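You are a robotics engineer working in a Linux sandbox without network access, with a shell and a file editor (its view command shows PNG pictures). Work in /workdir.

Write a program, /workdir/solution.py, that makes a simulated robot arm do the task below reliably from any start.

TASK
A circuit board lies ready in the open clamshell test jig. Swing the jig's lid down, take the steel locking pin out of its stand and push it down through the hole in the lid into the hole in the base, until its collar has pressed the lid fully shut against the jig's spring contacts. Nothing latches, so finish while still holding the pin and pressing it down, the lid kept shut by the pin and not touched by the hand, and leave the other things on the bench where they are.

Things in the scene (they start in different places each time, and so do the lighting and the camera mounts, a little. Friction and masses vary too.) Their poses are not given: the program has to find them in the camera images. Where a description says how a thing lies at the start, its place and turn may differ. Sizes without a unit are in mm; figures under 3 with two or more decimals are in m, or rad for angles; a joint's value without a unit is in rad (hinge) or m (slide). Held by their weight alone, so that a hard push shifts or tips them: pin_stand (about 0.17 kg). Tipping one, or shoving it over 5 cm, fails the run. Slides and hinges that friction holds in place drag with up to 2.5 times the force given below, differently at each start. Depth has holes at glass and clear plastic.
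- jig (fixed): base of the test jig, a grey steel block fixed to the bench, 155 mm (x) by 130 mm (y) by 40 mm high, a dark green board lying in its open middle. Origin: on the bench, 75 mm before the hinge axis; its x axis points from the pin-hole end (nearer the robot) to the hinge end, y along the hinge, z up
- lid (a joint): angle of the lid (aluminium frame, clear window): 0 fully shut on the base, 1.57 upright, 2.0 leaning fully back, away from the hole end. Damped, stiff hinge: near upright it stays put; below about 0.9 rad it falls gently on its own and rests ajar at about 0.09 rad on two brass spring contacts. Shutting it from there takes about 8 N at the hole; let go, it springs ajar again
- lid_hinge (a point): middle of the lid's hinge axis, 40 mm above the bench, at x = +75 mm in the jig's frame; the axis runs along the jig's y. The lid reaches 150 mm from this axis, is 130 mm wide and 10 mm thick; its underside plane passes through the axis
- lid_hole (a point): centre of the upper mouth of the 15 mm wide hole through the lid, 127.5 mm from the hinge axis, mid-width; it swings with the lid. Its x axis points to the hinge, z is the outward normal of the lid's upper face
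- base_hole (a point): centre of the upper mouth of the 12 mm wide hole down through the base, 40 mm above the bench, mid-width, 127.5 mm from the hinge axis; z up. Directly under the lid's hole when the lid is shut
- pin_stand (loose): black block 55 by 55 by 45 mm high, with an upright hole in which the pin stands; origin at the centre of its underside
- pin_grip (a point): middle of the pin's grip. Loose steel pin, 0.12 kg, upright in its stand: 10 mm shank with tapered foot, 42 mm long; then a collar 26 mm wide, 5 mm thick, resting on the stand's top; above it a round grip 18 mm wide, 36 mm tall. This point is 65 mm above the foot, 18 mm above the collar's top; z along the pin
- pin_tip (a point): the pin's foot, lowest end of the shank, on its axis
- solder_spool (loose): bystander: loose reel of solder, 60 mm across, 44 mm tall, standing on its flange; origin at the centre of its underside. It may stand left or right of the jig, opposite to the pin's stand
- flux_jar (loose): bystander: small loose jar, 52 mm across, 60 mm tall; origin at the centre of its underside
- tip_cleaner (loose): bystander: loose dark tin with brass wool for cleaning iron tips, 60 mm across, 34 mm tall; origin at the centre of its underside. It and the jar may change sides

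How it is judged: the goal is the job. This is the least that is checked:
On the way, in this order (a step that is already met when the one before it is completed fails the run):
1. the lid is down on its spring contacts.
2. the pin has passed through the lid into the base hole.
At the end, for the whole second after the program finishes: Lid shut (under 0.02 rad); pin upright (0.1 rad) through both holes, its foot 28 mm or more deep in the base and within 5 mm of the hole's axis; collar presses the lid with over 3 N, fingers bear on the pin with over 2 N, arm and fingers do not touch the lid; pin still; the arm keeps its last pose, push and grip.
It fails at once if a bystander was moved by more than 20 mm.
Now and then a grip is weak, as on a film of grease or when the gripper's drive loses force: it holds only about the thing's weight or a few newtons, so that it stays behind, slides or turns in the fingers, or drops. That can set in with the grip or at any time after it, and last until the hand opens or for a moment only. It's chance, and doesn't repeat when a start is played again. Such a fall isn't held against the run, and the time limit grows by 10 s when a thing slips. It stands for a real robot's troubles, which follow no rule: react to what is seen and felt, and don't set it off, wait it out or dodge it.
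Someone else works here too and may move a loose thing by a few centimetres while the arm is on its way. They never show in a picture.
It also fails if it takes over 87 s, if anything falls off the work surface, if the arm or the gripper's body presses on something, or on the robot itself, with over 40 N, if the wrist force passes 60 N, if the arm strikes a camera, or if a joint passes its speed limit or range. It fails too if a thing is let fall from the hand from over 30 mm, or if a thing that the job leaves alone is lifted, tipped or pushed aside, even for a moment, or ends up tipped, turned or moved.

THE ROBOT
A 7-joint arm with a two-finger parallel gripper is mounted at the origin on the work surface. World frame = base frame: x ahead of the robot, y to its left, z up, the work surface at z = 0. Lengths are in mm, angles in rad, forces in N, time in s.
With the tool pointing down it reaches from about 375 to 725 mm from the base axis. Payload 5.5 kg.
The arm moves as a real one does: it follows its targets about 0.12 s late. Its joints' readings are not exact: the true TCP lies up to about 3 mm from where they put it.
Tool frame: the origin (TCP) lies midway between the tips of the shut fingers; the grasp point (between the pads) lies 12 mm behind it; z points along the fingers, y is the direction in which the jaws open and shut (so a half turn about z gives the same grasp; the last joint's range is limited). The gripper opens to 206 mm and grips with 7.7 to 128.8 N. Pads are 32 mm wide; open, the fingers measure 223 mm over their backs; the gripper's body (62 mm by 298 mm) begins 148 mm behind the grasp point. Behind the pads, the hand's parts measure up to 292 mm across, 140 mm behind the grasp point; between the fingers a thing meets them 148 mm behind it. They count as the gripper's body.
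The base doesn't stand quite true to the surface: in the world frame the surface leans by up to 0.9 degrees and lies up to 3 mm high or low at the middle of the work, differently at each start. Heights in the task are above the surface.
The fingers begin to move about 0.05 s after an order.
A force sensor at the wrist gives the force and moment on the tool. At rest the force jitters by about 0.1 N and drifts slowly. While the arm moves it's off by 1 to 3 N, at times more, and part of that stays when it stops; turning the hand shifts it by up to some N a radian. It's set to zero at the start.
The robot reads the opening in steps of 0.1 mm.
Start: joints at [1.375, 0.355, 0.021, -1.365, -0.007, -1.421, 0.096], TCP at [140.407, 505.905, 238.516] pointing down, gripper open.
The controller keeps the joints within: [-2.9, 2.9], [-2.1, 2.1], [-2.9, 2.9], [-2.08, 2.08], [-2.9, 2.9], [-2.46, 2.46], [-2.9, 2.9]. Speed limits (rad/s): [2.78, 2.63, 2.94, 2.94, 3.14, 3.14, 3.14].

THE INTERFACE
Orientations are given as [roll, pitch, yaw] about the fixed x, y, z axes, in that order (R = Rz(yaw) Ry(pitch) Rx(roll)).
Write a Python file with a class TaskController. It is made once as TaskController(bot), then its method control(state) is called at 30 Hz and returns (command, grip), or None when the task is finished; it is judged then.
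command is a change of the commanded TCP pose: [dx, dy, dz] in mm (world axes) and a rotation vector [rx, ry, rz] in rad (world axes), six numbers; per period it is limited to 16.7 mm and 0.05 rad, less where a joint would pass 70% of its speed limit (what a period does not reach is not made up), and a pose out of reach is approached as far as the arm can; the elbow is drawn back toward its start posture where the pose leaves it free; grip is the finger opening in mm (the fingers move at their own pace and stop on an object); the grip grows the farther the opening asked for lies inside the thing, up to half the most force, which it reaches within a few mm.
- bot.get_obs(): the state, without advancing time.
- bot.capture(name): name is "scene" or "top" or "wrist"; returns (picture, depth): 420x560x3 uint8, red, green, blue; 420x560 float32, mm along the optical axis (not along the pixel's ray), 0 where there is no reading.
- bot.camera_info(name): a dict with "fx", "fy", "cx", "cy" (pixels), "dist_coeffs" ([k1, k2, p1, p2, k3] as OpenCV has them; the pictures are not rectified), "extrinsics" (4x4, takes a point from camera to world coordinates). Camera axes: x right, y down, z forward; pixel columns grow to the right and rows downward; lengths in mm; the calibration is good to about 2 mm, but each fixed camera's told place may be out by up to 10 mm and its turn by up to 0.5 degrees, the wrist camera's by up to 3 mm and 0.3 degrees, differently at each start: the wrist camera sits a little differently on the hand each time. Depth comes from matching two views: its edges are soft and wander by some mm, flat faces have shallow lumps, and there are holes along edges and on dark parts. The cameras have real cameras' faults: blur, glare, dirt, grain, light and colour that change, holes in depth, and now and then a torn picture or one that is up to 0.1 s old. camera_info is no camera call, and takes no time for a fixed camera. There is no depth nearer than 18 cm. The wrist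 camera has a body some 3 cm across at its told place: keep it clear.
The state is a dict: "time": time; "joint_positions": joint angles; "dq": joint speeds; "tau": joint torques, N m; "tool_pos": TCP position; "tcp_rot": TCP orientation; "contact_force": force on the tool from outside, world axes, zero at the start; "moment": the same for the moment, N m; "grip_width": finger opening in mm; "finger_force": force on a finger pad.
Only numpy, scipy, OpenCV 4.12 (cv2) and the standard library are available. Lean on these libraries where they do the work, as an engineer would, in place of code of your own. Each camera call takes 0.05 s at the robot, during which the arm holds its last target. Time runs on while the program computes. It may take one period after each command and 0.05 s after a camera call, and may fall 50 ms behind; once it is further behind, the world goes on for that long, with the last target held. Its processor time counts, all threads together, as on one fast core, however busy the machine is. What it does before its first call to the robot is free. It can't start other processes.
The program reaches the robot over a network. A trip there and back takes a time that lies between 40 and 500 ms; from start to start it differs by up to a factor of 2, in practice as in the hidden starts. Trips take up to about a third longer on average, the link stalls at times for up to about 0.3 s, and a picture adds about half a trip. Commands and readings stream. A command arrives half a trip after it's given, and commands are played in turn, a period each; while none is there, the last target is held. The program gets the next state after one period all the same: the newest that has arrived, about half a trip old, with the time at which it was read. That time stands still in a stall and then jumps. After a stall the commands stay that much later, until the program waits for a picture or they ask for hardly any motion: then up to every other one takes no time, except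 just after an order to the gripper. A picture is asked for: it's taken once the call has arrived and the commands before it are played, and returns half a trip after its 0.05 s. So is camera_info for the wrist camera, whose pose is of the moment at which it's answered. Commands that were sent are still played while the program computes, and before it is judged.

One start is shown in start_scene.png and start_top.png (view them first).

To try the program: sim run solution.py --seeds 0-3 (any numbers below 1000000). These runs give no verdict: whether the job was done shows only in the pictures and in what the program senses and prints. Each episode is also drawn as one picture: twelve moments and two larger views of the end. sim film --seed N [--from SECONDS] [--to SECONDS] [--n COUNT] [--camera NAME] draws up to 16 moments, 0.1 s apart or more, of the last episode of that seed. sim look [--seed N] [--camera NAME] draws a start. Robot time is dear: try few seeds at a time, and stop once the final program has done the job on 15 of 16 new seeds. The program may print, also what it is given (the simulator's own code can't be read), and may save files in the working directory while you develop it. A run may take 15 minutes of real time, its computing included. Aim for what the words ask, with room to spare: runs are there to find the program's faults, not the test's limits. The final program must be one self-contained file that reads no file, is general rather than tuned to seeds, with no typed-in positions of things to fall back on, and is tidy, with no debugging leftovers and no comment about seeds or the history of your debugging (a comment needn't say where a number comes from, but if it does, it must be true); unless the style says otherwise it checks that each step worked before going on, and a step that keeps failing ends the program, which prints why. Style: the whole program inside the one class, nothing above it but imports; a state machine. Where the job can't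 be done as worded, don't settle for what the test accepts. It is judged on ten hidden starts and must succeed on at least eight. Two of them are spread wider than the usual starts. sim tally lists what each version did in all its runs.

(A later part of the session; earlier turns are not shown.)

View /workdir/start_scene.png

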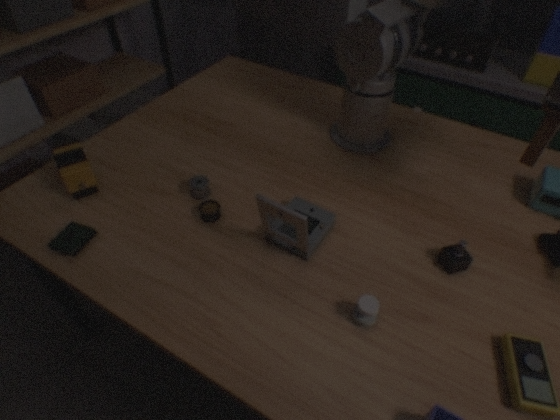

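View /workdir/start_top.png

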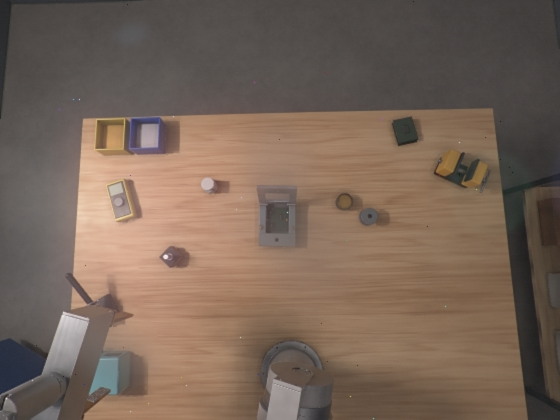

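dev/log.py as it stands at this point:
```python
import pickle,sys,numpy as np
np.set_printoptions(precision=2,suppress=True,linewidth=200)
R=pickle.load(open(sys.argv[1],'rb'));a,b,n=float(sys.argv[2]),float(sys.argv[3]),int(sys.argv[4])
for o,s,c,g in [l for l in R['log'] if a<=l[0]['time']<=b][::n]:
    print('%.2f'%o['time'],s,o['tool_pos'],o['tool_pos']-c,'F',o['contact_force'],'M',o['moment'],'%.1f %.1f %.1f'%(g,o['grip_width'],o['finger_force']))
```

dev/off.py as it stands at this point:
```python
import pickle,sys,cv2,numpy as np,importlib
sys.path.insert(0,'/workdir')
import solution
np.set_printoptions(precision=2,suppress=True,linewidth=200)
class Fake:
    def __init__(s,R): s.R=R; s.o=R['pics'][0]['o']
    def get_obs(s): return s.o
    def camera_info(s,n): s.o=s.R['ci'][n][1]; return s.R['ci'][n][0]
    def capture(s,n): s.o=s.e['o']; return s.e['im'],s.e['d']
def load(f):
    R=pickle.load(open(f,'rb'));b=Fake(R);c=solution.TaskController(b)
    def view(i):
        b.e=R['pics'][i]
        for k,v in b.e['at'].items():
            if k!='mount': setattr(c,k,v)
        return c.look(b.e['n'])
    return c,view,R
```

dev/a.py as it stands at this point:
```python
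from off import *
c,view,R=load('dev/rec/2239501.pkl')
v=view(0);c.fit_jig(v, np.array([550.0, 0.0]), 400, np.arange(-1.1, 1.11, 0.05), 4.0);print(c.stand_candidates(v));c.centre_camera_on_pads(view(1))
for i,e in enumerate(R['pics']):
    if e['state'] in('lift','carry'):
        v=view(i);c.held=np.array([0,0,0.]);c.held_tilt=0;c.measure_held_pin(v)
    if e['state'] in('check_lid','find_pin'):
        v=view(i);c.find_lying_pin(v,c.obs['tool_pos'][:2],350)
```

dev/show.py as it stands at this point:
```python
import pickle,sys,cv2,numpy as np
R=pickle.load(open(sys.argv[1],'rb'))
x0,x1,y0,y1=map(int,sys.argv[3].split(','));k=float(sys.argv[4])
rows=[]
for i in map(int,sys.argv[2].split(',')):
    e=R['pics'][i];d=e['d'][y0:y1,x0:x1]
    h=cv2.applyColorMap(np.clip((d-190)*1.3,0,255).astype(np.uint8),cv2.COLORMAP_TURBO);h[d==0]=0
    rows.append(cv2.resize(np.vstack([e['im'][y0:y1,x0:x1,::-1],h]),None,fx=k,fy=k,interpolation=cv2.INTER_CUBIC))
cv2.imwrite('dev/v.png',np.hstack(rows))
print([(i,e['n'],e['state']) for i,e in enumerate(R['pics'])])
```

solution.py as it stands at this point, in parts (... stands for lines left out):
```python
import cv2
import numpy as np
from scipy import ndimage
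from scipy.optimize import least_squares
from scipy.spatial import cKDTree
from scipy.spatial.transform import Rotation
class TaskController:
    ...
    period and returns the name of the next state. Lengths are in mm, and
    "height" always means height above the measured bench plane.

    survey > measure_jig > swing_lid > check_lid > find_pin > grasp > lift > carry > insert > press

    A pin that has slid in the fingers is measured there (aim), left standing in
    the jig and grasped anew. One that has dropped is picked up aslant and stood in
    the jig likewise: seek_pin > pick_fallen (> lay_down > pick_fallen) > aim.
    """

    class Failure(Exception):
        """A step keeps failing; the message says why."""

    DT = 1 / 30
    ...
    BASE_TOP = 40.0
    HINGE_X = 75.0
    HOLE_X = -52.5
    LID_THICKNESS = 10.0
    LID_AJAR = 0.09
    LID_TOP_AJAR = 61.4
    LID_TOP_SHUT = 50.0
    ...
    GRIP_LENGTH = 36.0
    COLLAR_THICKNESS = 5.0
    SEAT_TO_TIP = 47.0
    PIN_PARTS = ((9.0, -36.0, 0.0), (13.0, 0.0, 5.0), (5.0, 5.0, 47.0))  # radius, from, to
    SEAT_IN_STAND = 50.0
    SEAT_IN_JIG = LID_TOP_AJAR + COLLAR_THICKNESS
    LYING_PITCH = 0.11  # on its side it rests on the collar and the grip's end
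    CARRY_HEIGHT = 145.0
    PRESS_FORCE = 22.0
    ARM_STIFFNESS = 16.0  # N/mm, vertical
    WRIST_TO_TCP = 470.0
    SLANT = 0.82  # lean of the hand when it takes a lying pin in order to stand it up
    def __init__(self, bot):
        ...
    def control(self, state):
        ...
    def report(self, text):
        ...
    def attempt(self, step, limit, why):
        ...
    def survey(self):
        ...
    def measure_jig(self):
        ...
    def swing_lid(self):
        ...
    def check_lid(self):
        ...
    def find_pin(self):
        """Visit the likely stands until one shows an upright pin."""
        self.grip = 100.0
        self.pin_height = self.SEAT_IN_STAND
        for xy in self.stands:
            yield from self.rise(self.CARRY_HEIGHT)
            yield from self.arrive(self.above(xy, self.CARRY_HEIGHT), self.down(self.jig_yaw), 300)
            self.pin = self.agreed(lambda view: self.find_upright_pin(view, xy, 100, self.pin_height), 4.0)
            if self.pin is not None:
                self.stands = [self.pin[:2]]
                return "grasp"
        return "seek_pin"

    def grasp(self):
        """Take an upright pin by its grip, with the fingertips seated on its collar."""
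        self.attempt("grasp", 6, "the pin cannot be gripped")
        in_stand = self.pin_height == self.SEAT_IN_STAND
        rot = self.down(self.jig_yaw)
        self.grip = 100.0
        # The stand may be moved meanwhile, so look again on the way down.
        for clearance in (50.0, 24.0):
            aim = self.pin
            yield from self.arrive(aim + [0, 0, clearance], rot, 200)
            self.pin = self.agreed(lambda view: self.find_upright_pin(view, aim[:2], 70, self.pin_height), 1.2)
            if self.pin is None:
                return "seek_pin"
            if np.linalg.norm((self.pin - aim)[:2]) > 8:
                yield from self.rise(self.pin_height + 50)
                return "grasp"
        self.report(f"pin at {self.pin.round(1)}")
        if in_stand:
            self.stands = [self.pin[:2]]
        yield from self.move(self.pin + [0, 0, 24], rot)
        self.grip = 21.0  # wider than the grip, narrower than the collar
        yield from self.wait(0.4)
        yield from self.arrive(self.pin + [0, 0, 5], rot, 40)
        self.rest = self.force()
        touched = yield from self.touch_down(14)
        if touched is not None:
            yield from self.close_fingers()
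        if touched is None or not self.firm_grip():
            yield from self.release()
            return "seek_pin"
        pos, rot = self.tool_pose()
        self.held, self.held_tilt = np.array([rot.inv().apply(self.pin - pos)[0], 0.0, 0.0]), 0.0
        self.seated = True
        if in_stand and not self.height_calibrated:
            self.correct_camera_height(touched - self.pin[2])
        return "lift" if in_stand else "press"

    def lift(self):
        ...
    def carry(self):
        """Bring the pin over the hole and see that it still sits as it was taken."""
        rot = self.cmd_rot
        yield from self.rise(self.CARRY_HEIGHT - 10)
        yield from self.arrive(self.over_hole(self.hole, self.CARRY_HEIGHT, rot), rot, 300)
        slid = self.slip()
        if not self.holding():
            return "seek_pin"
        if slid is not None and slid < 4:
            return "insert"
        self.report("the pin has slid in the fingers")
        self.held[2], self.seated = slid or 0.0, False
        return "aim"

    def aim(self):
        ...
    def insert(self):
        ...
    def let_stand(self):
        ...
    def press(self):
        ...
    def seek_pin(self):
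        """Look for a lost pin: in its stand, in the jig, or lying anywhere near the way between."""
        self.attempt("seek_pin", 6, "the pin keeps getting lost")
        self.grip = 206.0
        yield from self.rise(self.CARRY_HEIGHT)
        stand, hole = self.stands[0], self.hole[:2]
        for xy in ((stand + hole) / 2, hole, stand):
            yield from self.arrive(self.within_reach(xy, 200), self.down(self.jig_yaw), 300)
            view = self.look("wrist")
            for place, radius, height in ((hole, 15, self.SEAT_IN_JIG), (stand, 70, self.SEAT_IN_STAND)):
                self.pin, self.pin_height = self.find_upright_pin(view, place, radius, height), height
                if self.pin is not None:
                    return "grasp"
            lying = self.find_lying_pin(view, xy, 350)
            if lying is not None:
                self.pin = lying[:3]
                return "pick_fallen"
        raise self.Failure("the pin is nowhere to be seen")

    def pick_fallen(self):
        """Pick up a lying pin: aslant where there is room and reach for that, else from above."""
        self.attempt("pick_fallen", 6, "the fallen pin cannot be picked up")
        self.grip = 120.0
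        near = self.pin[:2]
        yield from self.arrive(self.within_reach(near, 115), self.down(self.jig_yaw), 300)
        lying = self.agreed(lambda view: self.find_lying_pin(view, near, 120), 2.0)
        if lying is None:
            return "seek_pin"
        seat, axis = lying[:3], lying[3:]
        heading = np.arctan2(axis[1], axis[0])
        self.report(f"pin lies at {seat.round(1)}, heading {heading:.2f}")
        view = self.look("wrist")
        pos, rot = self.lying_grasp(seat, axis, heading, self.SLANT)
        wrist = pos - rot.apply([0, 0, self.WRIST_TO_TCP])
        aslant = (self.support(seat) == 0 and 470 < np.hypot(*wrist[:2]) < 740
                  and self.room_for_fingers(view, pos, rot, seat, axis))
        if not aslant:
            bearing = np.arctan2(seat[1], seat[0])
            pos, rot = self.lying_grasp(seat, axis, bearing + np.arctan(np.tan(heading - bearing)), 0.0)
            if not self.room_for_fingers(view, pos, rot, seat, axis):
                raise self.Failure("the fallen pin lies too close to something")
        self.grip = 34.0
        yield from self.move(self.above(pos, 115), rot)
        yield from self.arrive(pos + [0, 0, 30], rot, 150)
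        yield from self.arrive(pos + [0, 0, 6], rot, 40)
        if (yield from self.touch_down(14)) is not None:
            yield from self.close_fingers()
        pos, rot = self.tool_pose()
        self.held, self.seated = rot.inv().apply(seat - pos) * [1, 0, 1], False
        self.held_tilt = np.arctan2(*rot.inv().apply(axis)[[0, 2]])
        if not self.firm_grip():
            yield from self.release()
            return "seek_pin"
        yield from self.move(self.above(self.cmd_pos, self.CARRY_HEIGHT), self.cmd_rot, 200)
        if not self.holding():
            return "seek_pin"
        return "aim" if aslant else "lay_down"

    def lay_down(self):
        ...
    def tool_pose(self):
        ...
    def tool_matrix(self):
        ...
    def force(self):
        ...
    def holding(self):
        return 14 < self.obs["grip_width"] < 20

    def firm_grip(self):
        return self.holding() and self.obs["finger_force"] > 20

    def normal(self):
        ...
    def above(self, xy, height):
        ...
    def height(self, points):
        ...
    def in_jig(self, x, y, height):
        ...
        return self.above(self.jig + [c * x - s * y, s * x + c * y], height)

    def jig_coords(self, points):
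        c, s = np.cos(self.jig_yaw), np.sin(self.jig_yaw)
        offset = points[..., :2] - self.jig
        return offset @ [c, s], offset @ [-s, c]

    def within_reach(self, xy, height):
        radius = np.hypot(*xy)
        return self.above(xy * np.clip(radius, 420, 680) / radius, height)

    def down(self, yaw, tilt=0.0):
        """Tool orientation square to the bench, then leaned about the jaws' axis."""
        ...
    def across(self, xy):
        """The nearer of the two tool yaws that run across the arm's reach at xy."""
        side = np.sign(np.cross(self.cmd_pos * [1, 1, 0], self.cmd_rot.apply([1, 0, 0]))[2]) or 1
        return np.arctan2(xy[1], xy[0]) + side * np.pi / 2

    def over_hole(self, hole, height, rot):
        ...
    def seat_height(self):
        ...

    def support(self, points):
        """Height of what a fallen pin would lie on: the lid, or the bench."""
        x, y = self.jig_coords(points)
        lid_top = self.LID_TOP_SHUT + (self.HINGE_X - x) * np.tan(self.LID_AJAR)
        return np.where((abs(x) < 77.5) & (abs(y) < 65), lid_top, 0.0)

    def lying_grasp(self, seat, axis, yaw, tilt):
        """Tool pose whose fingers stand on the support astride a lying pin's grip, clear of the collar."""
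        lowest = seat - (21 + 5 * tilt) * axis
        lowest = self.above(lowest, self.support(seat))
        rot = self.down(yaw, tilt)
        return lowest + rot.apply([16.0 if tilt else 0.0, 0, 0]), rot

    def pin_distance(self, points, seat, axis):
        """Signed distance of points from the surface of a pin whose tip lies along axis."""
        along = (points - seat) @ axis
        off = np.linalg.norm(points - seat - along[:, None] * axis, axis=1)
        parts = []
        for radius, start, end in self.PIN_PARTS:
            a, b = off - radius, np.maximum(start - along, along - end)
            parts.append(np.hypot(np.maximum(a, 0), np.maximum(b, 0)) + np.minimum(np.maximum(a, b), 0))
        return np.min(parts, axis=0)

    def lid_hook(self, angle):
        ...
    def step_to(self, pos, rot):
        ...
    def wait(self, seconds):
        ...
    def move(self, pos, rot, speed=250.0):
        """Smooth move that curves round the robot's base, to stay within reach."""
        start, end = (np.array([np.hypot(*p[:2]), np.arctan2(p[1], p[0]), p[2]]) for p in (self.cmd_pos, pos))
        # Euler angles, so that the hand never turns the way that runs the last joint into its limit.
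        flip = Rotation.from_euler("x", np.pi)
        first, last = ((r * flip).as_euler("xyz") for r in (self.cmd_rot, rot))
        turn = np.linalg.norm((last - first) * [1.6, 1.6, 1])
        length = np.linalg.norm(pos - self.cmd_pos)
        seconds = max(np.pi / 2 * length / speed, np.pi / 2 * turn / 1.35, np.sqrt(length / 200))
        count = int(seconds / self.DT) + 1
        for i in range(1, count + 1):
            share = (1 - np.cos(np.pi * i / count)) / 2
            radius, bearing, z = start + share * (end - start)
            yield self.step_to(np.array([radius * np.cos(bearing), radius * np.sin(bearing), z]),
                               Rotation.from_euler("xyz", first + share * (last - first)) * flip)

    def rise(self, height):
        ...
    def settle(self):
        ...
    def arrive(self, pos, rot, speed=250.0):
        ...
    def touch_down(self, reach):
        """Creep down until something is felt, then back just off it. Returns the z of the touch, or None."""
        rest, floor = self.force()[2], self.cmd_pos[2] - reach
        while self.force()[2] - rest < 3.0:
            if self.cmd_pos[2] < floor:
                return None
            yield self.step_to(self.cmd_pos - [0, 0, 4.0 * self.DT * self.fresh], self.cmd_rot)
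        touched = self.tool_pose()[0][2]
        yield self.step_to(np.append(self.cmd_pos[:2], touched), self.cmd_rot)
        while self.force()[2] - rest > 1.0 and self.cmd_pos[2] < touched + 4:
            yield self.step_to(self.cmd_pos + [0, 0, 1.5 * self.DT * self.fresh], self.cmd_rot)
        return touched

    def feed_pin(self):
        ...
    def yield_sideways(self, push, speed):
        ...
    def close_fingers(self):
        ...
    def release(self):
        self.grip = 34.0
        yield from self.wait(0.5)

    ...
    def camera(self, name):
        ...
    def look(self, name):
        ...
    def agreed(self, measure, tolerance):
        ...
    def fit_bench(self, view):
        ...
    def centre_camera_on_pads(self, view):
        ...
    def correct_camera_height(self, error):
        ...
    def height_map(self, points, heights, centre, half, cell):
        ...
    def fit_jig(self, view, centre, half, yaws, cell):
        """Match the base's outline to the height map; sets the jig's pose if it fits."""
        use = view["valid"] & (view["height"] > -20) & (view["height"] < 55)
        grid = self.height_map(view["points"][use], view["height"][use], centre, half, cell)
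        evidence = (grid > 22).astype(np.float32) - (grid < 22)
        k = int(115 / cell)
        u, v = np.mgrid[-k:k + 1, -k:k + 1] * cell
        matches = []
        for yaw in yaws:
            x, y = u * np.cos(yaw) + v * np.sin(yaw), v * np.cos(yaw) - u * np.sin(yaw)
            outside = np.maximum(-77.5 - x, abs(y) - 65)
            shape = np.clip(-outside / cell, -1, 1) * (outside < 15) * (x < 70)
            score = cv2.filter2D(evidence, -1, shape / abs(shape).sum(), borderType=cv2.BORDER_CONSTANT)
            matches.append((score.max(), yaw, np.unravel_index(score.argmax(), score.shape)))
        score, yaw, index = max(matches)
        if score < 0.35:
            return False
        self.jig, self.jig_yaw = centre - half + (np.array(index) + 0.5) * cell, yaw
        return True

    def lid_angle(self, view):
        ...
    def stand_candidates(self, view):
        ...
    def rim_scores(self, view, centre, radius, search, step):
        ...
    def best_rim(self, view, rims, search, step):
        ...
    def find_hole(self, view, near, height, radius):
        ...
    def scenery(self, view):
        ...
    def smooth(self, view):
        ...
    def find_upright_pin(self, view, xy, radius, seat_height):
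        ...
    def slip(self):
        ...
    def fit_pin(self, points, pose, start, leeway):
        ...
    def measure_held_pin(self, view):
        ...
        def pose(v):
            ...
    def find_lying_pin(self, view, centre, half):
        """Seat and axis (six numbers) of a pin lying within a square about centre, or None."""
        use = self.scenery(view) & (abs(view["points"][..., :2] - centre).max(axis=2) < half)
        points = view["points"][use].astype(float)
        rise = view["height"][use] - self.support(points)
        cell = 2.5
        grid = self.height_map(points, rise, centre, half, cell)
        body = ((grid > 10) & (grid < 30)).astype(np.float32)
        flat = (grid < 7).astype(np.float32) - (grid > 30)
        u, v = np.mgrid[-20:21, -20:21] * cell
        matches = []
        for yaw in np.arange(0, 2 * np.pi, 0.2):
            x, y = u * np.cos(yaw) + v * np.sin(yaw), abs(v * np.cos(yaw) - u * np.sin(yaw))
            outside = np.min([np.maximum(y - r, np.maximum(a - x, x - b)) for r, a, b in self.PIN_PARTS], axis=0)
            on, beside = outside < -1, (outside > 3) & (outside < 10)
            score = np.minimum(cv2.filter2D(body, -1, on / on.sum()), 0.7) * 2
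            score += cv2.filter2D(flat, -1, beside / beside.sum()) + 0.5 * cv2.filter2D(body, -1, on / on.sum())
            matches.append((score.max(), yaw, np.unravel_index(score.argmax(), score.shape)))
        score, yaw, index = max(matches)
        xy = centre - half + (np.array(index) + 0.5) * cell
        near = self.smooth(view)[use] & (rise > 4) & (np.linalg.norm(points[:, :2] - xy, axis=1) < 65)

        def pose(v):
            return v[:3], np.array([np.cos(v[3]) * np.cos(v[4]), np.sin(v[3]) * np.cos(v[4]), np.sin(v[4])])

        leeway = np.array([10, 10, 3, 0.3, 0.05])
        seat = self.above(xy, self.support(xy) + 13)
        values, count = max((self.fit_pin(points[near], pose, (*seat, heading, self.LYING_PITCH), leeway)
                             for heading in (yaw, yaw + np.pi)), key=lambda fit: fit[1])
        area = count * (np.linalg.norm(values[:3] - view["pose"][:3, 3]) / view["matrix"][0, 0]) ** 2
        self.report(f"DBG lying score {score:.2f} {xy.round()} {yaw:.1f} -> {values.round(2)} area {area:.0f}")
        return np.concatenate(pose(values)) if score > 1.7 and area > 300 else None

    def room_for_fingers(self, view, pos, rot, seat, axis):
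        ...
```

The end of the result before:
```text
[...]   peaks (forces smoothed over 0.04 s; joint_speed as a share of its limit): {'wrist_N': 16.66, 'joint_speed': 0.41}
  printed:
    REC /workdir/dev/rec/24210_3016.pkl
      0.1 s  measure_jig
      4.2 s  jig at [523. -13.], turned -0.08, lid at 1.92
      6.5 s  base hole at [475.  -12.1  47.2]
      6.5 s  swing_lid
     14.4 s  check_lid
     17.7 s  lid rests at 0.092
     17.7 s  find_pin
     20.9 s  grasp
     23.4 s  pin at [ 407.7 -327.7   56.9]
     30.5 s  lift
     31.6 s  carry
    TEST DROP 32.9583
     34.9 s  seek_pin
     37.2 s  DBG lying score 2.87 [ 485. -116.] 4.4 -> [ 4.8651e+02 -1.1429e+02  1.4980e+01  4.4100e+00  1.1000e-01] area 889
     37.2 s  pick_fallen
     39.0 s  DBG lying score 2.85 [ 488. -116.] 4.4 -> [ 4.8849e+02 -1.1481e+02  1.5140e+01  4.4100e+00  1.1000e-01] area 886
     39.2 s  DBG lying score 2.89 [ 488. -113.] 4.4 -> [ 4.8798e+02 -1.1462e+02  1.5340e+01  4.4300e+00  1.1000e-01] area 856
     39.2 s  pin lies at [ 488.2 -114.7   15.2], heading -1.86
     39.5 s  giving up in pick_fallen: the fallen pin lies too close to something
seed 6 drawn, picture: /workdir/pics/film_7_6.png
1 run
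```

```bash
cd /workdir; python3 dev/log.py dev/rec/24210_3016.pkl 23.3 31.5 6; cat > dev/a.py <<'E'
from off import *
c,view,R=load('dev/rec/24210_3016.pkl')
view(0);c.centre_camera_on_pads(view(1))
n=len(R['pics']);print(n)
v=view(n-1);l=c.find_lying_pin(v,np.array([488,-115]),120);seat,axis=l[:3],l[3:]
h=np.arctan2(axis[1],axis[0])
for pos,rot in(c.lying_grasp(seat,axis,h,c.SLANT),c.lying_grasp(seat,axis,h+np.pi,0)):
    print(pos,pos-rot.apply([0,0,470]),c.support(seat),c.height(seat))
    points = v["points"][c.scenery(v) & c.smooth(v) & (v["height"] > 8)]
    points = points[np.linalg.norm(points - pos, axis=1) < 200].astype(float)
    points = points[c.pin_distance(points, seat, axis) > 6]
    x,y,z=rot.inv().apply(points-pos).T
    u=(abs(x)<22)&(abs(y)<30-0.1*z);print(u.sum(),np.c_[x,y,z,c.height(points)][u][::10])
E
python3 dev/a.py; python3 dev/show.py dev/rec/24210_3016.pkl=-1 2>/dev/null; python3 dev/show.py dev/rec/24210_3016.pkl -1 0,560,0,420 1.5 >/dev/null
```

View /workdir/dev/v.png

```text
23.39 grasp [ 406.5  -326.68   80.14] [-1.21  1.03 -0.75] F [ 0.86 -2.65  0.49] M [-0.1  -0.04  0.1 ] 100.0 100.0 0.0
23.59 grasp [ 406.98 -326.97   80.95] [-0.73  0.74  0.06] F [ 0.68 -2.67  0.34] M [-0.09  0.    0.09] 21.0 91.3 0.0
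23.79 grasp [ 407.86 -327.2    81.16] [0.15 0.51 0.27] F [ 1.03 -2.73  0.14] M [-0.08 -0.04  0.09] 21.0 42.8 0.0
23.99 grasp [ 408.14 -327.59   81.49] [0.43 0.12 3.62] F [ 0.94 -2.79 -0.12] M [-0.07 -0.04  0.1 ] 21.0 21.5 0.0
24.19 grasp [ 411.09 -329.44   81.19] [ 3.38 -1.73 10.45] F [ 1.4  -2.77  0.62] M [-0.09 -0.05  0.09] 21.0 21.0 0.0
24.38 grasp [ 410.15 -328.8    75.13] [ 2.44 -1.09 11.11] F [ 1.34 -2.9   0.95] M [-0.08 -0.01  0.1 ] 21.0 21.0 0.0
24.59 grasp [ 407.83 -327.21   64.83] [0.12 0.5  2.94] F [ 1.48 -2.75 -0.48] M [-0.08 -0.04  0.1 ] 21.0 21.0 0.0
24.79 grasp [ 407.75 -327.38   62.19] [0.04 0.33 0.3 ] F [ 0.75 -2.62  0.1 ] M [-0.08 -0.03  0.09] 21.0 21.0 0.0
24.98 grasp [ 408.01 -327.48   62.11] [0.3  0.23 0.88] F [ 1.14 -2.99  0.42] M [-0.1  -0.05  0.09] 21.0 21.0 0.0
25.19 grasp [ 407.74 -327.27   61.45] [0.03 0.44 1.03] F [ 1.22 -2.56  0.63] M [-0.07 -0.03  0.1 ] 21.0 21.0 0.0
25.38 grasp [ 407.88 -327.36   60.99] [0.17 0.35 1.37] F [ 1.29 -2.52  0.52] M [-0.08 -0.02  0.09] 21.0 21.0 0.0
25.58 grasp [ 408.06 -327.47   60.54] [0.35 0.24 1.72] F [ 1.18 -2.36  0.36] M [-0.06 -0.04  0.09] 21.0 21.0 0.0
25.79 grasp [ 408.05 -327.46   59.69] [0.34 0.25 1.67] F [ 1.39 -2.41  0.48] M [-0.07 -0.04  0.09] 21.0 21.0 0.0
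25.99 grasp [ 407.84 -327.32   58.46] [0.13 0.39 1.24] F [ 1.07 -2.62  0.29] M [-0.08 -0.03  0.09] 21.0 21.0 0.0
26.19 grasp [ 407.8  -327.29   57.75] [0.09 0.42 1.06] F [ 1.11 -2.68  0.04] M [-0.07 -0.06  0.08] 21.0 21.0 0.0
26.39 grasp [ 407.91 -327.4    57.38] [0.2  0.32 1.49] F [ 1.25 -2.73  0.07] M [-0.07 -0.06  0.1 ] 21.0 21.0 0.0
26.59 grasp [ 407.83 -327.32   56.52] [0.12 0.39 1.43] F [ 1.18 -2.59  0.08] M [-0.05 -0.03  0.09] 21.0 21.0 0.0
26.79 grasp [ 407.83 -327.33   55.71] [0.12 0.38 1.42] F [ 1.17 -2.39  0.51] M [-0.08 -0.03  0.09] 21.0 21.0 0.0
26.99 grasp [ 407.84 -327.34   54.92] [0.14 0.37 1.43] F [ 1.13 -2.64 -0.03] M [-0.08 -0.04  0.1 ] 21.0 21.0 0.0
27.19 grasp [ 407.84 -327.33   54.12] [0.13 0.38 1.43] F [ 1.15 -2.61  0.28] M [-0.09 -0.03  0.1 ] 21.0 21.0 0.0
27.39 grasp [ 407.85 -327.37   53.35] [0.14 0.34 1.46] F [ 1.02 -2.48  2.24] M [-0.05  0.01  0.1 ] 21.0 21.0 1.1
27.59 grasp [ 407.9  -327.5    52.83] [ 0.19  0.21 -0.52] F [ 0.24 -1.06 10.66] M [0.29 0.3  0.09] 21.0 21.0 5.0
27.79 grasp [ 407.93 -327.55   52.76] [ 0.23  0.16 -0.9 ] F [-0.31 -0.51 12.19] M [0.47 0.47 0.08] 21.0 21.0 5.8
27.99 grasp [ 407.96 -327.59   52.74] [ 0.25  0.12 -1.22] F [-0.53 -0.12 12.76] M [0.55 0.51 0.07] 21.0 21.0 6.1
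28.18 grasp [ 408.   -327.63   52.72] [ 0.29  0.08 -1.53] F [-0.26 -0.14 13.27] M [0.53 0.48 0.09] 21.0 21.0 6.4
28.39 grasp [ 408.03 -327.67   52.7 ] [ 0.32  0.04 -1.85] F [-0.44 -0.07 13.86] M [0.57 0.52 0.07] 21.0 21.0 6.6
28.59 grasp [ 408.06 -327.72   52.69] [ 0.35 -0.   -2.16] F [-0.22 -0.19 14.2 ] M [0.53 0.49 0.09] 21.0 21.0 6.8
28.79 grasp [ 408.09 -327.75   52.68] [ 0.38 -0.03 -2.48] F [-0.35 -0.31 14.32] M [0.5  0.48 0.09] 21.0 21.0 7.0
28.99 grasp [ 408.11 -327.77   52.66] [ 0.4  -0.06 -2.79] F [-0.69 -0.09 15.04] M [0.6  0.55 0.08] 21.0 21.0 7.3
29.19 grasp [ 408.13 -327.81   52.64] [ 0.42 -0.09 -3.11] F [-0.28 -0.29 15.24] M [0.58 0.49 0.07] 21.0 21.0 7.4
29.38 grasp [ 408.05 -327.74   52.65] [ 0.34 -0.03 -3.41] F [ 1.42 -1.36 15.55] M [ 0.19 -0.04  0.1 ] 21.0 21.0 7.5
29.59 grasp [ 408.   -327.72   52.64] [ 0.29 -0.   -3.71] F [ 2.42 -2.12 15.62] M [-0.01 -0.35  0.11] 21.0 21.0 7.7
29.78 grasp [ 407.96 -327.7    52.64] [ 0.25  0.01 -4.01] F [ 3.63 -2.74 16.13] M [-0.22 -0.64  0.11] 21.0 21.0 7.8
29.99 grasp [ 407.91 -327.66   52.64] [ 0.2   0.05 -4.31] F [ 4.39 -3.31 16.4 ] M [-0.41 -0.93  0.13] 21.0 21.0 7.9
30.19 grasp [ 407.66 -327.52   52.83] [-0.05  0.19 -4.37] F [ 2.98 -3.34 10.6 ] M [-0.45 -0.56  0.1 ] 0.0 21.0 5.2
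30.39 grasp [ 407.24 -327.66   53.05] [-0.47  0.05 -4.15] F [ 3.14 -2.94 11.94] M [-0.11 -0.64  0.12] 0.0 16.9 84.3
30.59 lift [ 407.25 -327.66   53.08] [-0.5   0.06 -6.19] F [ 2.85 -3.19  8.35] M [-0.25 -0.49  0.1 ] 0.0 16.9 84.1
30.79 lift [ 405.34 -325.84   54.08] [ -2.5    1.9  -11.82] F [ 1.06 -2.48 -2.26] M [-0.14 -0.09  0.1 ] 0.0 16.9 83.5
30.99 lift [ 407.41 -326.9    63.8 ] [-0.56  0.87 -9.49] F [ 0.1  -2.31 -0.26] M [-0.02  0.3   0.1 ] 0.0 16.9 83.5
31.19 lift [ 407.47 -327.27   69.68] [-0.55  0.52 -7.44] F [ 0.82 -2.39 -1.38] M [-0.06  0.01  0.09] 0.0 16.9 83.5
31.39 lift [ 408.62 -327.6    76.4 ] [ 0.6   0.19 -0.8 ] F [ 0.99 -2.59 -1.08] M [-0.07 -0.07  0.09] 0.0 16.9 83.5
18
 39.5 s  DBG lying score 2.87 [ 487. -114.] 4.4 -> [ 488.46 -114.26   18.97    4.43    0.11] area 850
[ 492.53 -100.8    18.58] [592.71 228.79 338.32] 0.0 12.055919479418218
2320 [[ -7.2  -36.47 -68.75  53.34]
 [ -2.42 -35.7  -67.09  55.7 ]
 [ -1.02 -35.17 -65.7   55.78]
 [ -2.64 -33.82 -66.65  55.24]
 [  3.94 -35.71 -60.25  55.69]
 [  0.19 -33.68 -64.04  55.53]
 [  5.88 -35.44 -57.1   54.96]
 [  0.78 -32.93 -63.2   55.39]
 [  7.54 -34.86 -56.93  56.06]
 [ -2.76 -31.08 -65.07  54.08]
 [  4.   -33.02 -58.74  54.7 ]
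 [ -3.79 -29.66 -68.43  55.62]
 [  2.35 -31.49 -61.74  55.54]
 [  8.16 -33.27 -54.86  55.1 ]
 [  0.69 -29.97 -64.73  56.37]
 [  7.21 -31.87 -58.31  56.76]
 [ -2.23 -28.22 -66.97  55.76]
 [  4.4  -30.14 -60.58  56.25]
 [  8.35 -31.59 -52.48  53.61]
 [  0.71 -28.18 -63.38  55.46]
 [  6.32 -29.92 -56.34  54.76]
 [ -1.57 -26.48 -67.04  56.29]
 [  4.22 -28.24 -60.13  55.81]
 [  7.95 -29.63 -51.86  52.9 ]
 [  2.36 -26.62 -64.05  57.13]
 [  7.84 -28.33 -56.97  56.3 ]
 [ -1.65 -24.58 -66.67  55.98]
 [  4.81 -26.48 -60.17  56.27]
 [  9.22 -27.98 -52.34  54.15]
 [  1.92 -24.72 -62.42  55.69]
 [  8.06 -26.56 -55.71  55.6 ]
 [ -0.12 -23.13 -65.19  56.09]
 [  6.19 -25.   -58.59  56.2 ]
 [ -1.06 -21.77 -68.6   57.73]
 [  2.83 -23.14 -60.55  55.08]
 [ 10.5  -25.29 -54.8   56.76]
 [  3.45 -22.15 -63.89  57.82]
 [  9.06 -23.88 -56.89  57.14]
 [  1.72 -20.69 -65.8   57.85]
 [  7.73 -22.49 -59.05  57.64]
 [ -1.75 -18.79 -67.73  56.63]
 [  4.88 -20.73 -61.31  57.09]
 [ 11.21 -22.61 -54.74  57.24]
 [  1.89 -18.89 -64.55  57.12]
 [  8.03 -20.73 -57.84  57.04]
 [  0.04 -17.39 -66.4   57.03]
 [  4.96 -18.96 -58.91  55.52]
 [ 12.18 -21.04 -52.88  56.69]
 [  4.67 -17.76 -62.78  57.94]
 [  8.79 -19.14 -54.77  55.5 ]
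 [  1.84 -15.99 -65.07  57.44]
 [  9.07 -18.08 -59.04  58.62]
 [ 12.61 -19.33 -50.63  55.47]
 [  5.42 -16.08 -61.86  57.87]
 [ 10.16 -17.59 -54.24  56.13]
 [  2.36 -14.21 -65.06  57.81]
 [  7.66 -15.85 -57.81  56.75]
 [ 14.24 -17.8  -51.37  57.16]
 [  3.98 -13.8  -61.7   56.71]
 [ 11.72 -16.05 -54.91  57.73]
 [  0.52 -11.79 -65.73  56.93]
 [  6.9  -13.69 -59.11  57.08]
 [ 13.28 -15.59 -52.53  57.25]
 [  3.9  -11.79 -63.41  57.82]
 [  9.63 -13.53 -56.41  57.23]
 [  0.64  -9.87 -66.52  57.55]
 [  6.93 -11.75 -59.85  57.61]
 [ 13.6  -13.72 -53.47  58.12]
 [  4.86 -10.12 -63.67  58.7 ]
 [ 10.28 -11.78 -56.49  57.76]
 [  2.09  -8.32 -67.05  58.98]
 [  7.88 -10.07 -60.11  58.47]
 [ 13.3  -11.73 -52.9   57.52]
 [  5.62  -8.43 -62.76  58.63]
 [ 10.87 -10.04 -55.45  57.48]
 [  1.94  -6.41 -64.56  57.17]
 [ 10.59  -8.91 -59.37  59.95]
 [ 14.55 -10.18 -51.21  57.28]
 [  6.94  -6.9  -61.13  58.48]
 [ 12.7   -8.64 -54.14  57.93]
 [  4.43  -5.19 -63.64  58.36]
 [ 10.52  -7.02 -56.84  58.18]
 [  2.57  -3.65 -66.54  58.98]
 [  7.52  -5.16 -59.03  57.47]
 [ 14.6   -7.27 -52.87  58.45]
 [  6.38  -3.82 -62.4   58.94]
 [ 11.65  -5.42 -55.07  57.79]
 [  4.31  -2.23 -65.18  59.32]
 [  9.47  -3.8  -57.8   58.06]
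 [ 15.6   -5.64 -51.    57.9 ]
 [  7.18  -2.14 -60.45  58.2 ]
 [ 13.68  -4.08 -53.89  58.48]
 [  4.9   -0.47 -63.1   58.34]
 [ 10.56  -2.18 -55.99  57.62]
 [  3.05   1.06 -66.03  58.98]
 [ 10.04  -1.03 -59.78  59.83]
 [ 14.95  -2.52 -52.2   58.25]
 [  6.53   0.99 -62.72  59.26]
 [ 12.74  -0.88 -55.99  59.21]
 [  3.21   2.96 -65.81  58.95]
 [  9.7    1.01 -59.22  59.2 ]
 [ 15.87  -0.85 -52.46  59.1 ]
 [  7.47   2.65 -62.97  60.12]
 [ 11.98   1.3  -55.14  58.08]
 [  4.87   4.41 -65.43  59.9 ]
 [ 10.74   2.64 -58.47  59.45]
 [ 15.71   1.16 -50.89  57.91]
 [  7.91   4.48 -60.79  58.96]
 [ 14.61   2.46 -54.35  59.46]
 [  6.16   5.97 -63.78  59.73]
 [ 12.48   4.07 -57.1   59.78]
 [  4.63   7.41 -65.85  60.02]
 [  9.     6.12 -57.92  57.8 ]
 [ 15.43   4.19 -51.25  57.95]
 [  9.91   6.78 -61.53  60.93]
 [ 13.28   5.83 -52.92  57.51]
 [  6.88   8.7  -62.67  59.49]
 [ 13.74   6.62 -56.32  60.18]
 [  5.42  10.12 -64.79  59.86]
 [ 12.62   7.92 -58.65  60.95]
 [ 18.43   6.18 -51.65  60.42]
 [  9.66   9.81 -60.87  60.3 ]
 [ 14.94   8.25 -53.49  59.12]
 [-21.01  20.08 -92.04  59.13]
 [ -6.94  15.83 -77.12  59.24]
 [ -0.13  13.76 -70.62  59.79]
 [  5.6   12.05 -63.51  59.12]
 [ 13.36   9.66 -57.7   60.84]
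 [ 17.74   8.41 -49.69  58.57]
 [ -7.1   16.85 -77.91  59.67]
 [ -0.05  14.7  -71.55  60.48]
 [  5.03  13.21 -64.06  59.09]
 [ 12.    11.08 -57.73  59.86]
 [ 18.37   9.16 -51.05  59.97]
 [ -6.28  17.59 -77.19  59.77]
 [  0.96  15.37 -70.93  60.8 ]
 [  7.49  13.39 -64.34  61.08]
 [ 13.31  11.65 -57.32  60.54]
 [ 19.7    9.72 -50.68  60.69]
 [ -5.61  18.38 -76.38  59.71]
 [  0.92  16.4  -69.72  59.94]
 [  6.75  14.66 -62.66  59.38]
 [ 13.92  12.46 -56.46  60.4 ]
 [ 19.21  10.91 -49.04  59.21]
 [  0.58  17.42 -72.48  61.57]
 [  6.55  15.64 -65.55  61.21]
 [ 11.31  14.3  -56.76  58.7 ]
 [ 18.85  11.96 -50.83  60.17]
 [ -3.24  19.67 -73.28  59.33]
 [  3.99  17.44 -67.01  60.34]
 [  9.93  15.66 -60.02  59.91]
 [ 16.33  13.72 -53.33  60.03]
 [ -3.22  20.59 -75.2   60.65]
 [  2.93  18.74 -68.33  60.46]
 [  9.4   16.77 -61.67  60.65]
 [ 15.77  14.88 -53.88  59.99]
 [ -3.97  21.86 -74.64  59.73]
 [  3.12  19.67 -68.28  60.57]
 [ 10.32  17.44 -62.07  61.6 ]
 [ 15.75  15.85 -54.78  60.59]
 [ -3.51  22.66 -75.77  60.83]
 [  2.86  20.73 -69.02  60.88]
 [  9.48  18.7  -62.45  61.24]
 [ 15.8   16.79 -55.73  61.27]
 [ -4.41  23.95 -76.16  60.44]
 [  2.81  21.7  -69.88  61.43]
 [  7.25  20.48 -61.97  59.28]
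 [ 14.08  18.43 -54.4   59.11]
 [ -2.67  24.31 -76.96  62.26]
 [  2.59  22.78 -69.6   61.08]
 [  8.96  20.85 -62.86  61.14]
 [ 14.43  19.25 -55.56  60.16]
 [ 21.02  17.24 -48.99  60.5 ]
 [  1.72  24.07 -69.98  60.7 ]
 [  7.4   22.39 -62.8   59.96]
 [ 14.75  20.09 -56.68  61.16]
 [ 20.83  18.27 -49.78  60.9 ]
 [  1.72  25.03 -70.87  61.31]
 [  7.81  23.2  -63.95  61.04]
 [ 13.97  21.34 -57.08  60.86]
 [ 19.58  19.7  -49.84  60.02]
 [  2.06  25.85 -71.95  62.3 ]
 [  6.78  24.55 -64.23  60.48]
 [ 13.22  22.59 -57.51  60.6 ]
 [ 20.3   20.38 -51.27  61.53]
 [  0.13  27.55 -71.74  60.74]
 [  6.03  25.79 -64.67  60.23]
 [ 12.72  23.74 -58.1   60.64]
 [ 20.4   21.34 -51.15  61.52]
 [  0.94  28.3  -71.    60.83]
 [  7.84  26.15 -64.54  61.47]
 [ 13.85  24.36 -57.57  61.11]
 [ 20.41  22.35 -50.97  61.4 ]
 [  1.63  29.04 -71.24  61.5 ]
 [  7.97  27.11 -64.46  61.51]
 [ 14.13  25.26 -57.58  61.32]
 [ 20.96  23.14 -51.17  61.94]
 [  0.64  30.5  -69.47  59.57]
 [  8.07  28.14 -63.29  60.78]
 [ 15.75  25.68 -57.37  62.36]
 [ 21.11  24.15 -49.97  61.23]
 [  3.09  30.54 -70.73  62.22]
 [  9.76  28.48 -64.16  62.62]
 [ 13.58  27.57 -55.76  59.68]
 [ 21.26  25.1  -49.88  61.28]
 [  1.79  32.08 -69.82  60.65]
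 [ 10.13  29.4  -63.16  62.2 ]
 [ 16.59  27.43 -56.48  62.37]
 [ -0.8   33.69 -75.5   62.63]
 [  4.75  32.09 -68.24  61.73]
 [  9.78  30.7  -60.62  60.21]
 [ 17.79  28.08 -54.91  62.17]
 [  0.54  34.29 -74.02  62.6 ]
 [  6.82  32.39 -67.2   62.53]
 [ 13.65  30.25 -60.74  63.13]
 [ 18.86  28.8  -53.24  61.81]
 [  0.97  35.13 -74.11  62.98]
 [  7.11  33.28 -67.21  62.76]
 [ 11.26  32.27 -59.04  60.22]
 [ 18.61  29.92 -52.88  61.39]
 [  1.48  36.15 -71.13  61.31]
 [  9.08  33.69 -65.05  62.73]
 [ 14.94  31.96 -57.97  62.18]
 [ 21.3   30.03 -51.21  62.21]
 [  7.17  35.37 -65.86  61.88]
 [ 13.48  33.46 -59.02  61.83]
 [ 21.1   30.98 -53.11  63.36]
 [  8.57  35.87 -65.48  62.64]
 [ 13.48  34.56 -57.76  60.97]
 [ 20.92  32.15 -51.69  62.27]
 [ 18.15  33.97 -55.16  62.61]
 [ 18.61  34.79 -55.3   63.04]]
[494.25 -94.2    6.86] [501.46 -95.06 476.81] 0.0 12.055919479418218
399 [[ 21.67  22.15 -41.79  41.79]
 [ 21.4   16.02 -58.45  58.46]
 [ 20.92  12.13 -57.61  57.62]
 [ 21.04   7.32 -57.85  57.86]
 [ 19.73   4.58 -57.4   57.41]
 [ 20.85   1.77 -59.03  59.04]
 [ 20.48  -0.01 -59.44  59.45]
 [ 21.09  -2.08 -59.47  59.48]
 [ 21.56  -3.92 -60.35  60.35]
 [ 21.37  -6.   -59.69  59.69]
 [ 20.98  -7.76 -60.18  60.19]
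 [ 17.98  -7.97 -60.79  60.79]
 [ 21.81 -11.46 -57.92  57.93]
 [ 19.64 -11.73 -58.98  58.99]
 [ 16.64 -11.98 -59.46  59.47]
 [ 21.79 -14.88 -59.98  59.99]
 [ 19.57 -15.03 -61.42  61.42]
 [ 17.76 -15.97 -60.22  60.22]
 [ 15.6  -16.21 -61.32  61.32]
 [ 21.85 -19.67 -60.67  60.68]
 [ 20.72 -20.34 -61.01  61.02]
 [ 19.59 -21.01 -61.34  61.35]
 [ 18.62 -22.01 -60.64  60.64]
 [ 17.61 -22.94 -60.17  60.18]
 [ 17.37 -23.74 -60.7   60.71]
 [ 17.24 -24.76 -60.54  60.55]
 [ 16.75 -24.96 -62.82  62.83]
 [ 17.65 -26.41 -61.96  61.97]
 [ 18.51 -27.78 -61.37  61.38]
 [ 20.19 -29.09 -61.5   61.51]
 [ 11.34 -28.33 -58.16  58.17]
 [ 13.58 -28.84 -61.18  61.19]
 [ 16.07 -30.03 -62.2   62.21]
 [ 18.69 -31.57 -62.23  62.23]
 [ 21.4  -33.31 -61.74  61.75]
 [ 12.01 -31.1  -62.53  62.53]
 [ 14.74 -32.93 -61.76  61.77]
 [ 16.37 -34.11 -62.27  62.28]
 [ 19.01 -35.7  -62.19  62.19]
 [  9.88 -34.25 -60.88  60.88]]
```

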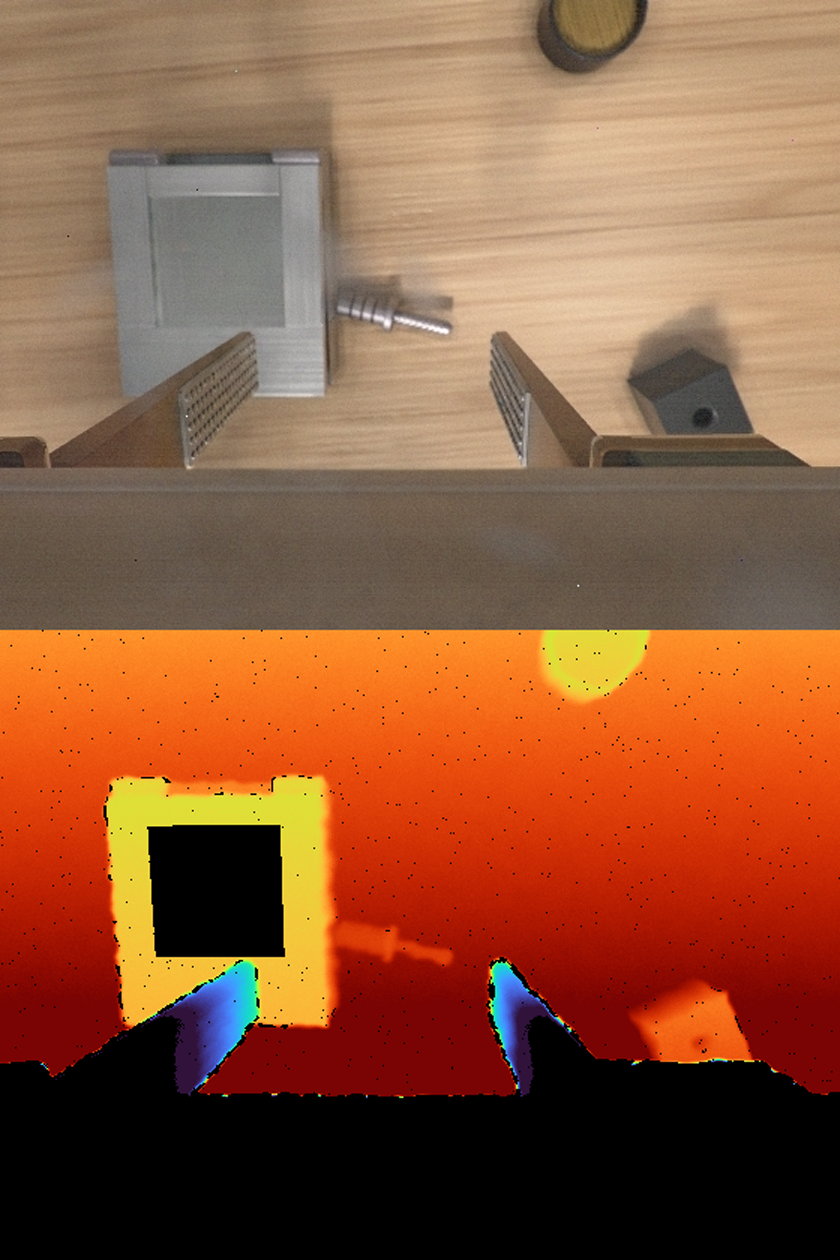

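```bash
cd /workdir; cat > dev/ed.py <<'E'
class Ed:
    def __init__(s): s.s=open('/workdir/solution.py').read()
    def between(s,a,b,new):
        i=s.s.index(a);j=s.s.index(b,i) if b else len(s.s); s.s=s.s[:i]+new+s.s[j:]
    def rep(s,a,b):
        assert s.s.count(a)==1,(a,s.s.count(a)); s.s=s.s.replace(a,b)
    def save(s): open('/workdir/solution.py','w').write(s.s)
E
python3 - <<'E'
import sys;sys.path.insert(0,'dev')
from ed import Ed
e=Ed()
e.between('''        yield self.step_to(np.append(self.cmd_pos[:2], touched)''','''        return touched''','''        # The joints stick too much for a tiny step back: lift clear, then come down again.
        yield self.step_to(np.append(self.cmd_pos[:2], touched + 5), self.cmd_rot)
        for _ in range(round(1.0 / self.DT)):
            if self.tool_pose()[0][2] > touched + 0.3:
                break
            yield np.zeros(6)
        yield self.step_to(np.append(self.cmd_pos[:2], touched + 0.9), self.cmd_rot)
        yield from self.wait(0.3)
        yield from self.settle()
''')
e.rep('''        return 14 < self.obs["grip_width"] < 20''','''        return 7 < self.obs["grip_width"] < 28''')
e.rep('''        return self.holding() and self.obs["finger_force"] > 20''','''        return self.holding() and self.obs["grip_width"] < 20 and self.obs["finger_force"] > 20''')
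e.rep('''self.arrive(self.above(xy, self.CARRY_HEIGHT), self.down(self.jig_yaw), 300)
            self.pin = self.agreed''','''self.arrive(self.within_reach(xy, self.CARRY_HEIGHT), self.down(self.bearing(xy)), 300)
            self.pin = self.agreed''')
e.rep('''        rot = self.down(self.jig_yaw)
        self.grip = 100.0
        # The stand''','''        rot = self.down(self.bearing(self.pin) if in_stand else self.jig_yaw)
        self.grip = 100.0
        # The stand''')
e.rep('''        rot = self.cmd_rot
        yield from self.rise(self.CARRY_HEIGHT - 10)''','''        rot = self.down(self.jig_yaw)
        yield from self.rise(self.CARRY_HEIGHT - 10)''')
e.rep('''    def within_reach(''','''    def bearing(self, xy):
        return np.arctan2(xy[1], xy[0])

    def within_reach(''')
e.rep("return np.arctan2(xy[1], xy[0]) + side","return self.bearing(xy) + side")
e.rep("[np.hypot(*p[:2]), np.arctan2(p[1], p[0]), p[2]]","[np.hypot(*p[:2]), self.bearing(p), p[2]]")
e.between('''        heading = np.arctan2(axis[1]''','''        self.grip = 34.0
        yield from self.move(self.above(pos''','''        heading = self.bearing(axis)
        self.report(f"pin lies at {seat.round(1)}, heading {heading:.2f}")
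        view = self.look("wrist")
        square = self.bearing(seat) + np.arctan(np.tan(heading - self.bearing(seat)))
        # Aslant by the grip, from above by the grip, from above by the shank.
        for along, yaw, tilt in ((-25, heading, self.SLANT), (-21, square, 0.0), (25, square, 0.0)):
            rot = self.down(yaw, tilt)
            # A slanted finger stands on its corner, half a pad's width from the TCP.
            pos = self.above(seat + along * axis, self.support(seat)) + rot.apply([16.0 if tilt else 0.0, 0, 0])
            wrist = pos - rot.apply([0, 0, self.WRIST_TO_TCP])
            if tilt and (self.support(seat) > 0 or not 470 < np.hypot(*wrist[:2]) < 740):
                continue
            if self.room_for_fingers(view, pos, rot, seat, axis):
                break
        else:
            raise self.Failure("the fallen pin lies too close to something")
''')
e.rep('return "aim" if aslant else','return "aim" if tilt else')
e.between('    def lying_grasp','    def pin_distance','')
e.rep('''flat = (grid < 7).astype(np.float32) - (grid > 30)''','''flat = (grid < 7).astype(np.float32) - 0.5 * (grid > 12)''')
e.between('''            score = np.minimum(cv2.filter2D(body''','''            matches.append((score.max(), yaw, np.unravel_index(score.argmax(), score.shape)))
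        score, yaw, index = max(matches)
        xy''','''            score = cv2.filter2D(body, -1, on / on.sum()) * cv2.filter2D(flat, -1, beside / beside.sum())
''')
e.rep('score > 1.7 and area > 300','score > 0.35 and area > 300')
e.save()
E
cat > dev/a.py <<'E'
from off import *
for f in('2239501','24210_3016'):
  c,view,R=load('dev/rec/%s.pkl'%f)
  view(0);c.centre_camera_on_pads(view(1))
  for i,e in enumerate(R['pics']):
    if e['state'] in('check_lid','find_pin','seek_pin','pick_fallen'):
        v=view(i);c.find_lying_pin(v,c.obs['tool_pos'][:2],350)
E
python3 dev/a.py; (cat solution.py dev/wrap.py dev/drop.py; echo FRAC=0.3) > dev/run.py; sim run dev/run.py --seeds 6
```

```text
 16.4 s  DBG lying score 0.42 [ 628. -250.] 0.4 -> [ 610.76 -250.78   19.59    3.35   -0.03] area 1459
 16.9 s  DBG lying score 0.45 [ 474. -285.] 0.0 -> [ 464.24 -279.48   14.84    3.56   -0.64] area 697
 17.5 s  DBG lying score 0.47 [ 477. -285.] 0.0 -> [ 464.26 -277.68   15.25    3.22   -0.51] area 712
 18.1 s  DBG lying score 0.47 [ 449. -285.] 3.2 -> [ 457.   -283.13   13.96    2.54    0.3 ] area 711
 18.6 s  DBG lying score 0.47 [ 474. -285.] 0.0 -> [ 464.68 -277.82   16.84    3.22   -0.69] area 695
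 27.6 s  DBG lying score 0.48 [ 478. -285.] 0.0 -> [ 466.65 -278.07   16.09    3.19   -0.49] area 661
 29.1 s  DBG lying score 0.24 [624. 101.] 4.8 -> [623.91 100.92  14.23   4.8    0.11] area 0
 29.2 s  DBG lying score 0.27 [623.  15.] 1.6 -> [623.28  14.68  63.84   1.6    0.11] area 0
 17.7 s  DBG lying score 0.35 [ 650. -255.] 4.0 -> [ 650.92 -255.7    25.81    4.06    0.15] area 1077
 20.8 s  DBG lying score 0.15 [ 391. -260.] 5.8 -> [ 391.08 -260.01   20.77    5.8     0.11] area 0
 20.9 s  DBG lying score 0.14 [ 373. -335.] 2.0 -> [ 373.5  -335.1    20.79    2.      0.11] area 0
 37.2 s  DBG lying score 0.95 [ 485. -115.] 4.4 -> [ 486.56 -114.31   18.71    4.41    0.11] area 889
 39.0 s  DBG lying score 0.94 [ 487. -115.] 4.4 -> [ 488.55 -114.81   18.87    4.41    0.11] area 886
 39.2 s  DBG lying score 0.98 [ 487. -115.] 4.4 -> [ 488.03 -114.65   19.08    4.43    0.11] area 856
 39.5 s  DBG lying score 0.97 [ 487. -115.] 4.4 -> [ 488.46 -114.26   18.97    4.43    0.11] area 850
seed 6: stopped at 97.01 s: out of time (97.01 s, 1.27 s of it while the program computed)
  peaks (forces smoothed over 0.04 s; joint_speed as a share of its limit): {'wrist_N': 29.7, 'joint_speed': 0.61}
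  printed:
    REC /workdir/dev/rec/24297_3016.pkl
      0.1 s  measure_jig
      4.4 s  jig at [523. -13.], turned -0.08, lid at 1.92
      6.5 s  base hole at [475.6  -9.1  47.2]
      6.5 s  swing_lid
     14.4 s  check_lid
     17.7 s  lid rests at 0.092
     17.7 s  find_pin
     20.9 s  grasp
     23.7 s  pin at [ 407.8 -328.1   57.3]
     29.2 s  lift
     30.3 s  carry
    TEST DROP 31.75
     33.5 s  seek_pin
     35.2 s  DBG lying score 0.94 [ 500. -115.] 4.4 -> [ 4.9906e+02 -1.1606e+02  1.4540e+01  4.4100e+00  1.0000e-01] area 999
     35.2 s  pick_fallen
     37.0 s  DBG lying score 0.89 [ 500. -115.] 4.4 -> [ 5.0044e+02 -1.1583e+02  1.4730e+01  4.4500e+00  1.0000e-01] area 896
     37.3 s  DBG lying score 0.88 [ 500. -115.] 4.4 -> [ 5.0013e+02 -1.1672e+02  1.4700e+01  4.4400e+00  1.1000e-01] area 848
     37.3 s  pin lies at [ 500.3 -116.3   14.7], heading -1.84
     47.5 s  lay_down
     54.4 s  pick_fallen
     57.0 s  DBG lying score 0.93 [ 499. -161.] 4.4 -> [ 5.0015e+02 -1.6213e+02  1.4620e+01  4.3900e+00  1.0000e-01] area 882
     57.3 s  DBG lying score 0.95 [ 499. -161.] 4.4 -> [ 4.9970e+02 -1.6246e+02  1.4640e+01  4.3700e+00  1.0000e-01] area 868
     57.3 s  pin lies at [ 499.9 -162.3   14.6], heading -1.91
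     65.6 s  lay_down
     71.9 s  pick_fallen
     73.8 s  DBG lying score 0.89 [ 485. -201.] 4.4 -> [ 4.8522e+02 -2.0226e+02  1.4090e+01  4.3700e+00  1.0000e-01] area 899
     74.0 s  DBG lying score 0.93 [ 483. -201.] 4.4 -> [ 4.8358e+02 -2.0337e+02  1.4600e+01  4.3800e+00  1.0000e-01] area 895
     74.0 s  pin lies at [ 484.4 -202.8   14.3], heading -1.91
     84.8 s  aim
     89.0 s  DBG held [ 8.62 10.87  0.85] -> [11.43  9.9   0.85] 668
     89.6 s  insert
     96.2 s  let_stand
seed 6 drawn, picture: /workdir/pics/film_8_6.png
1 run
```

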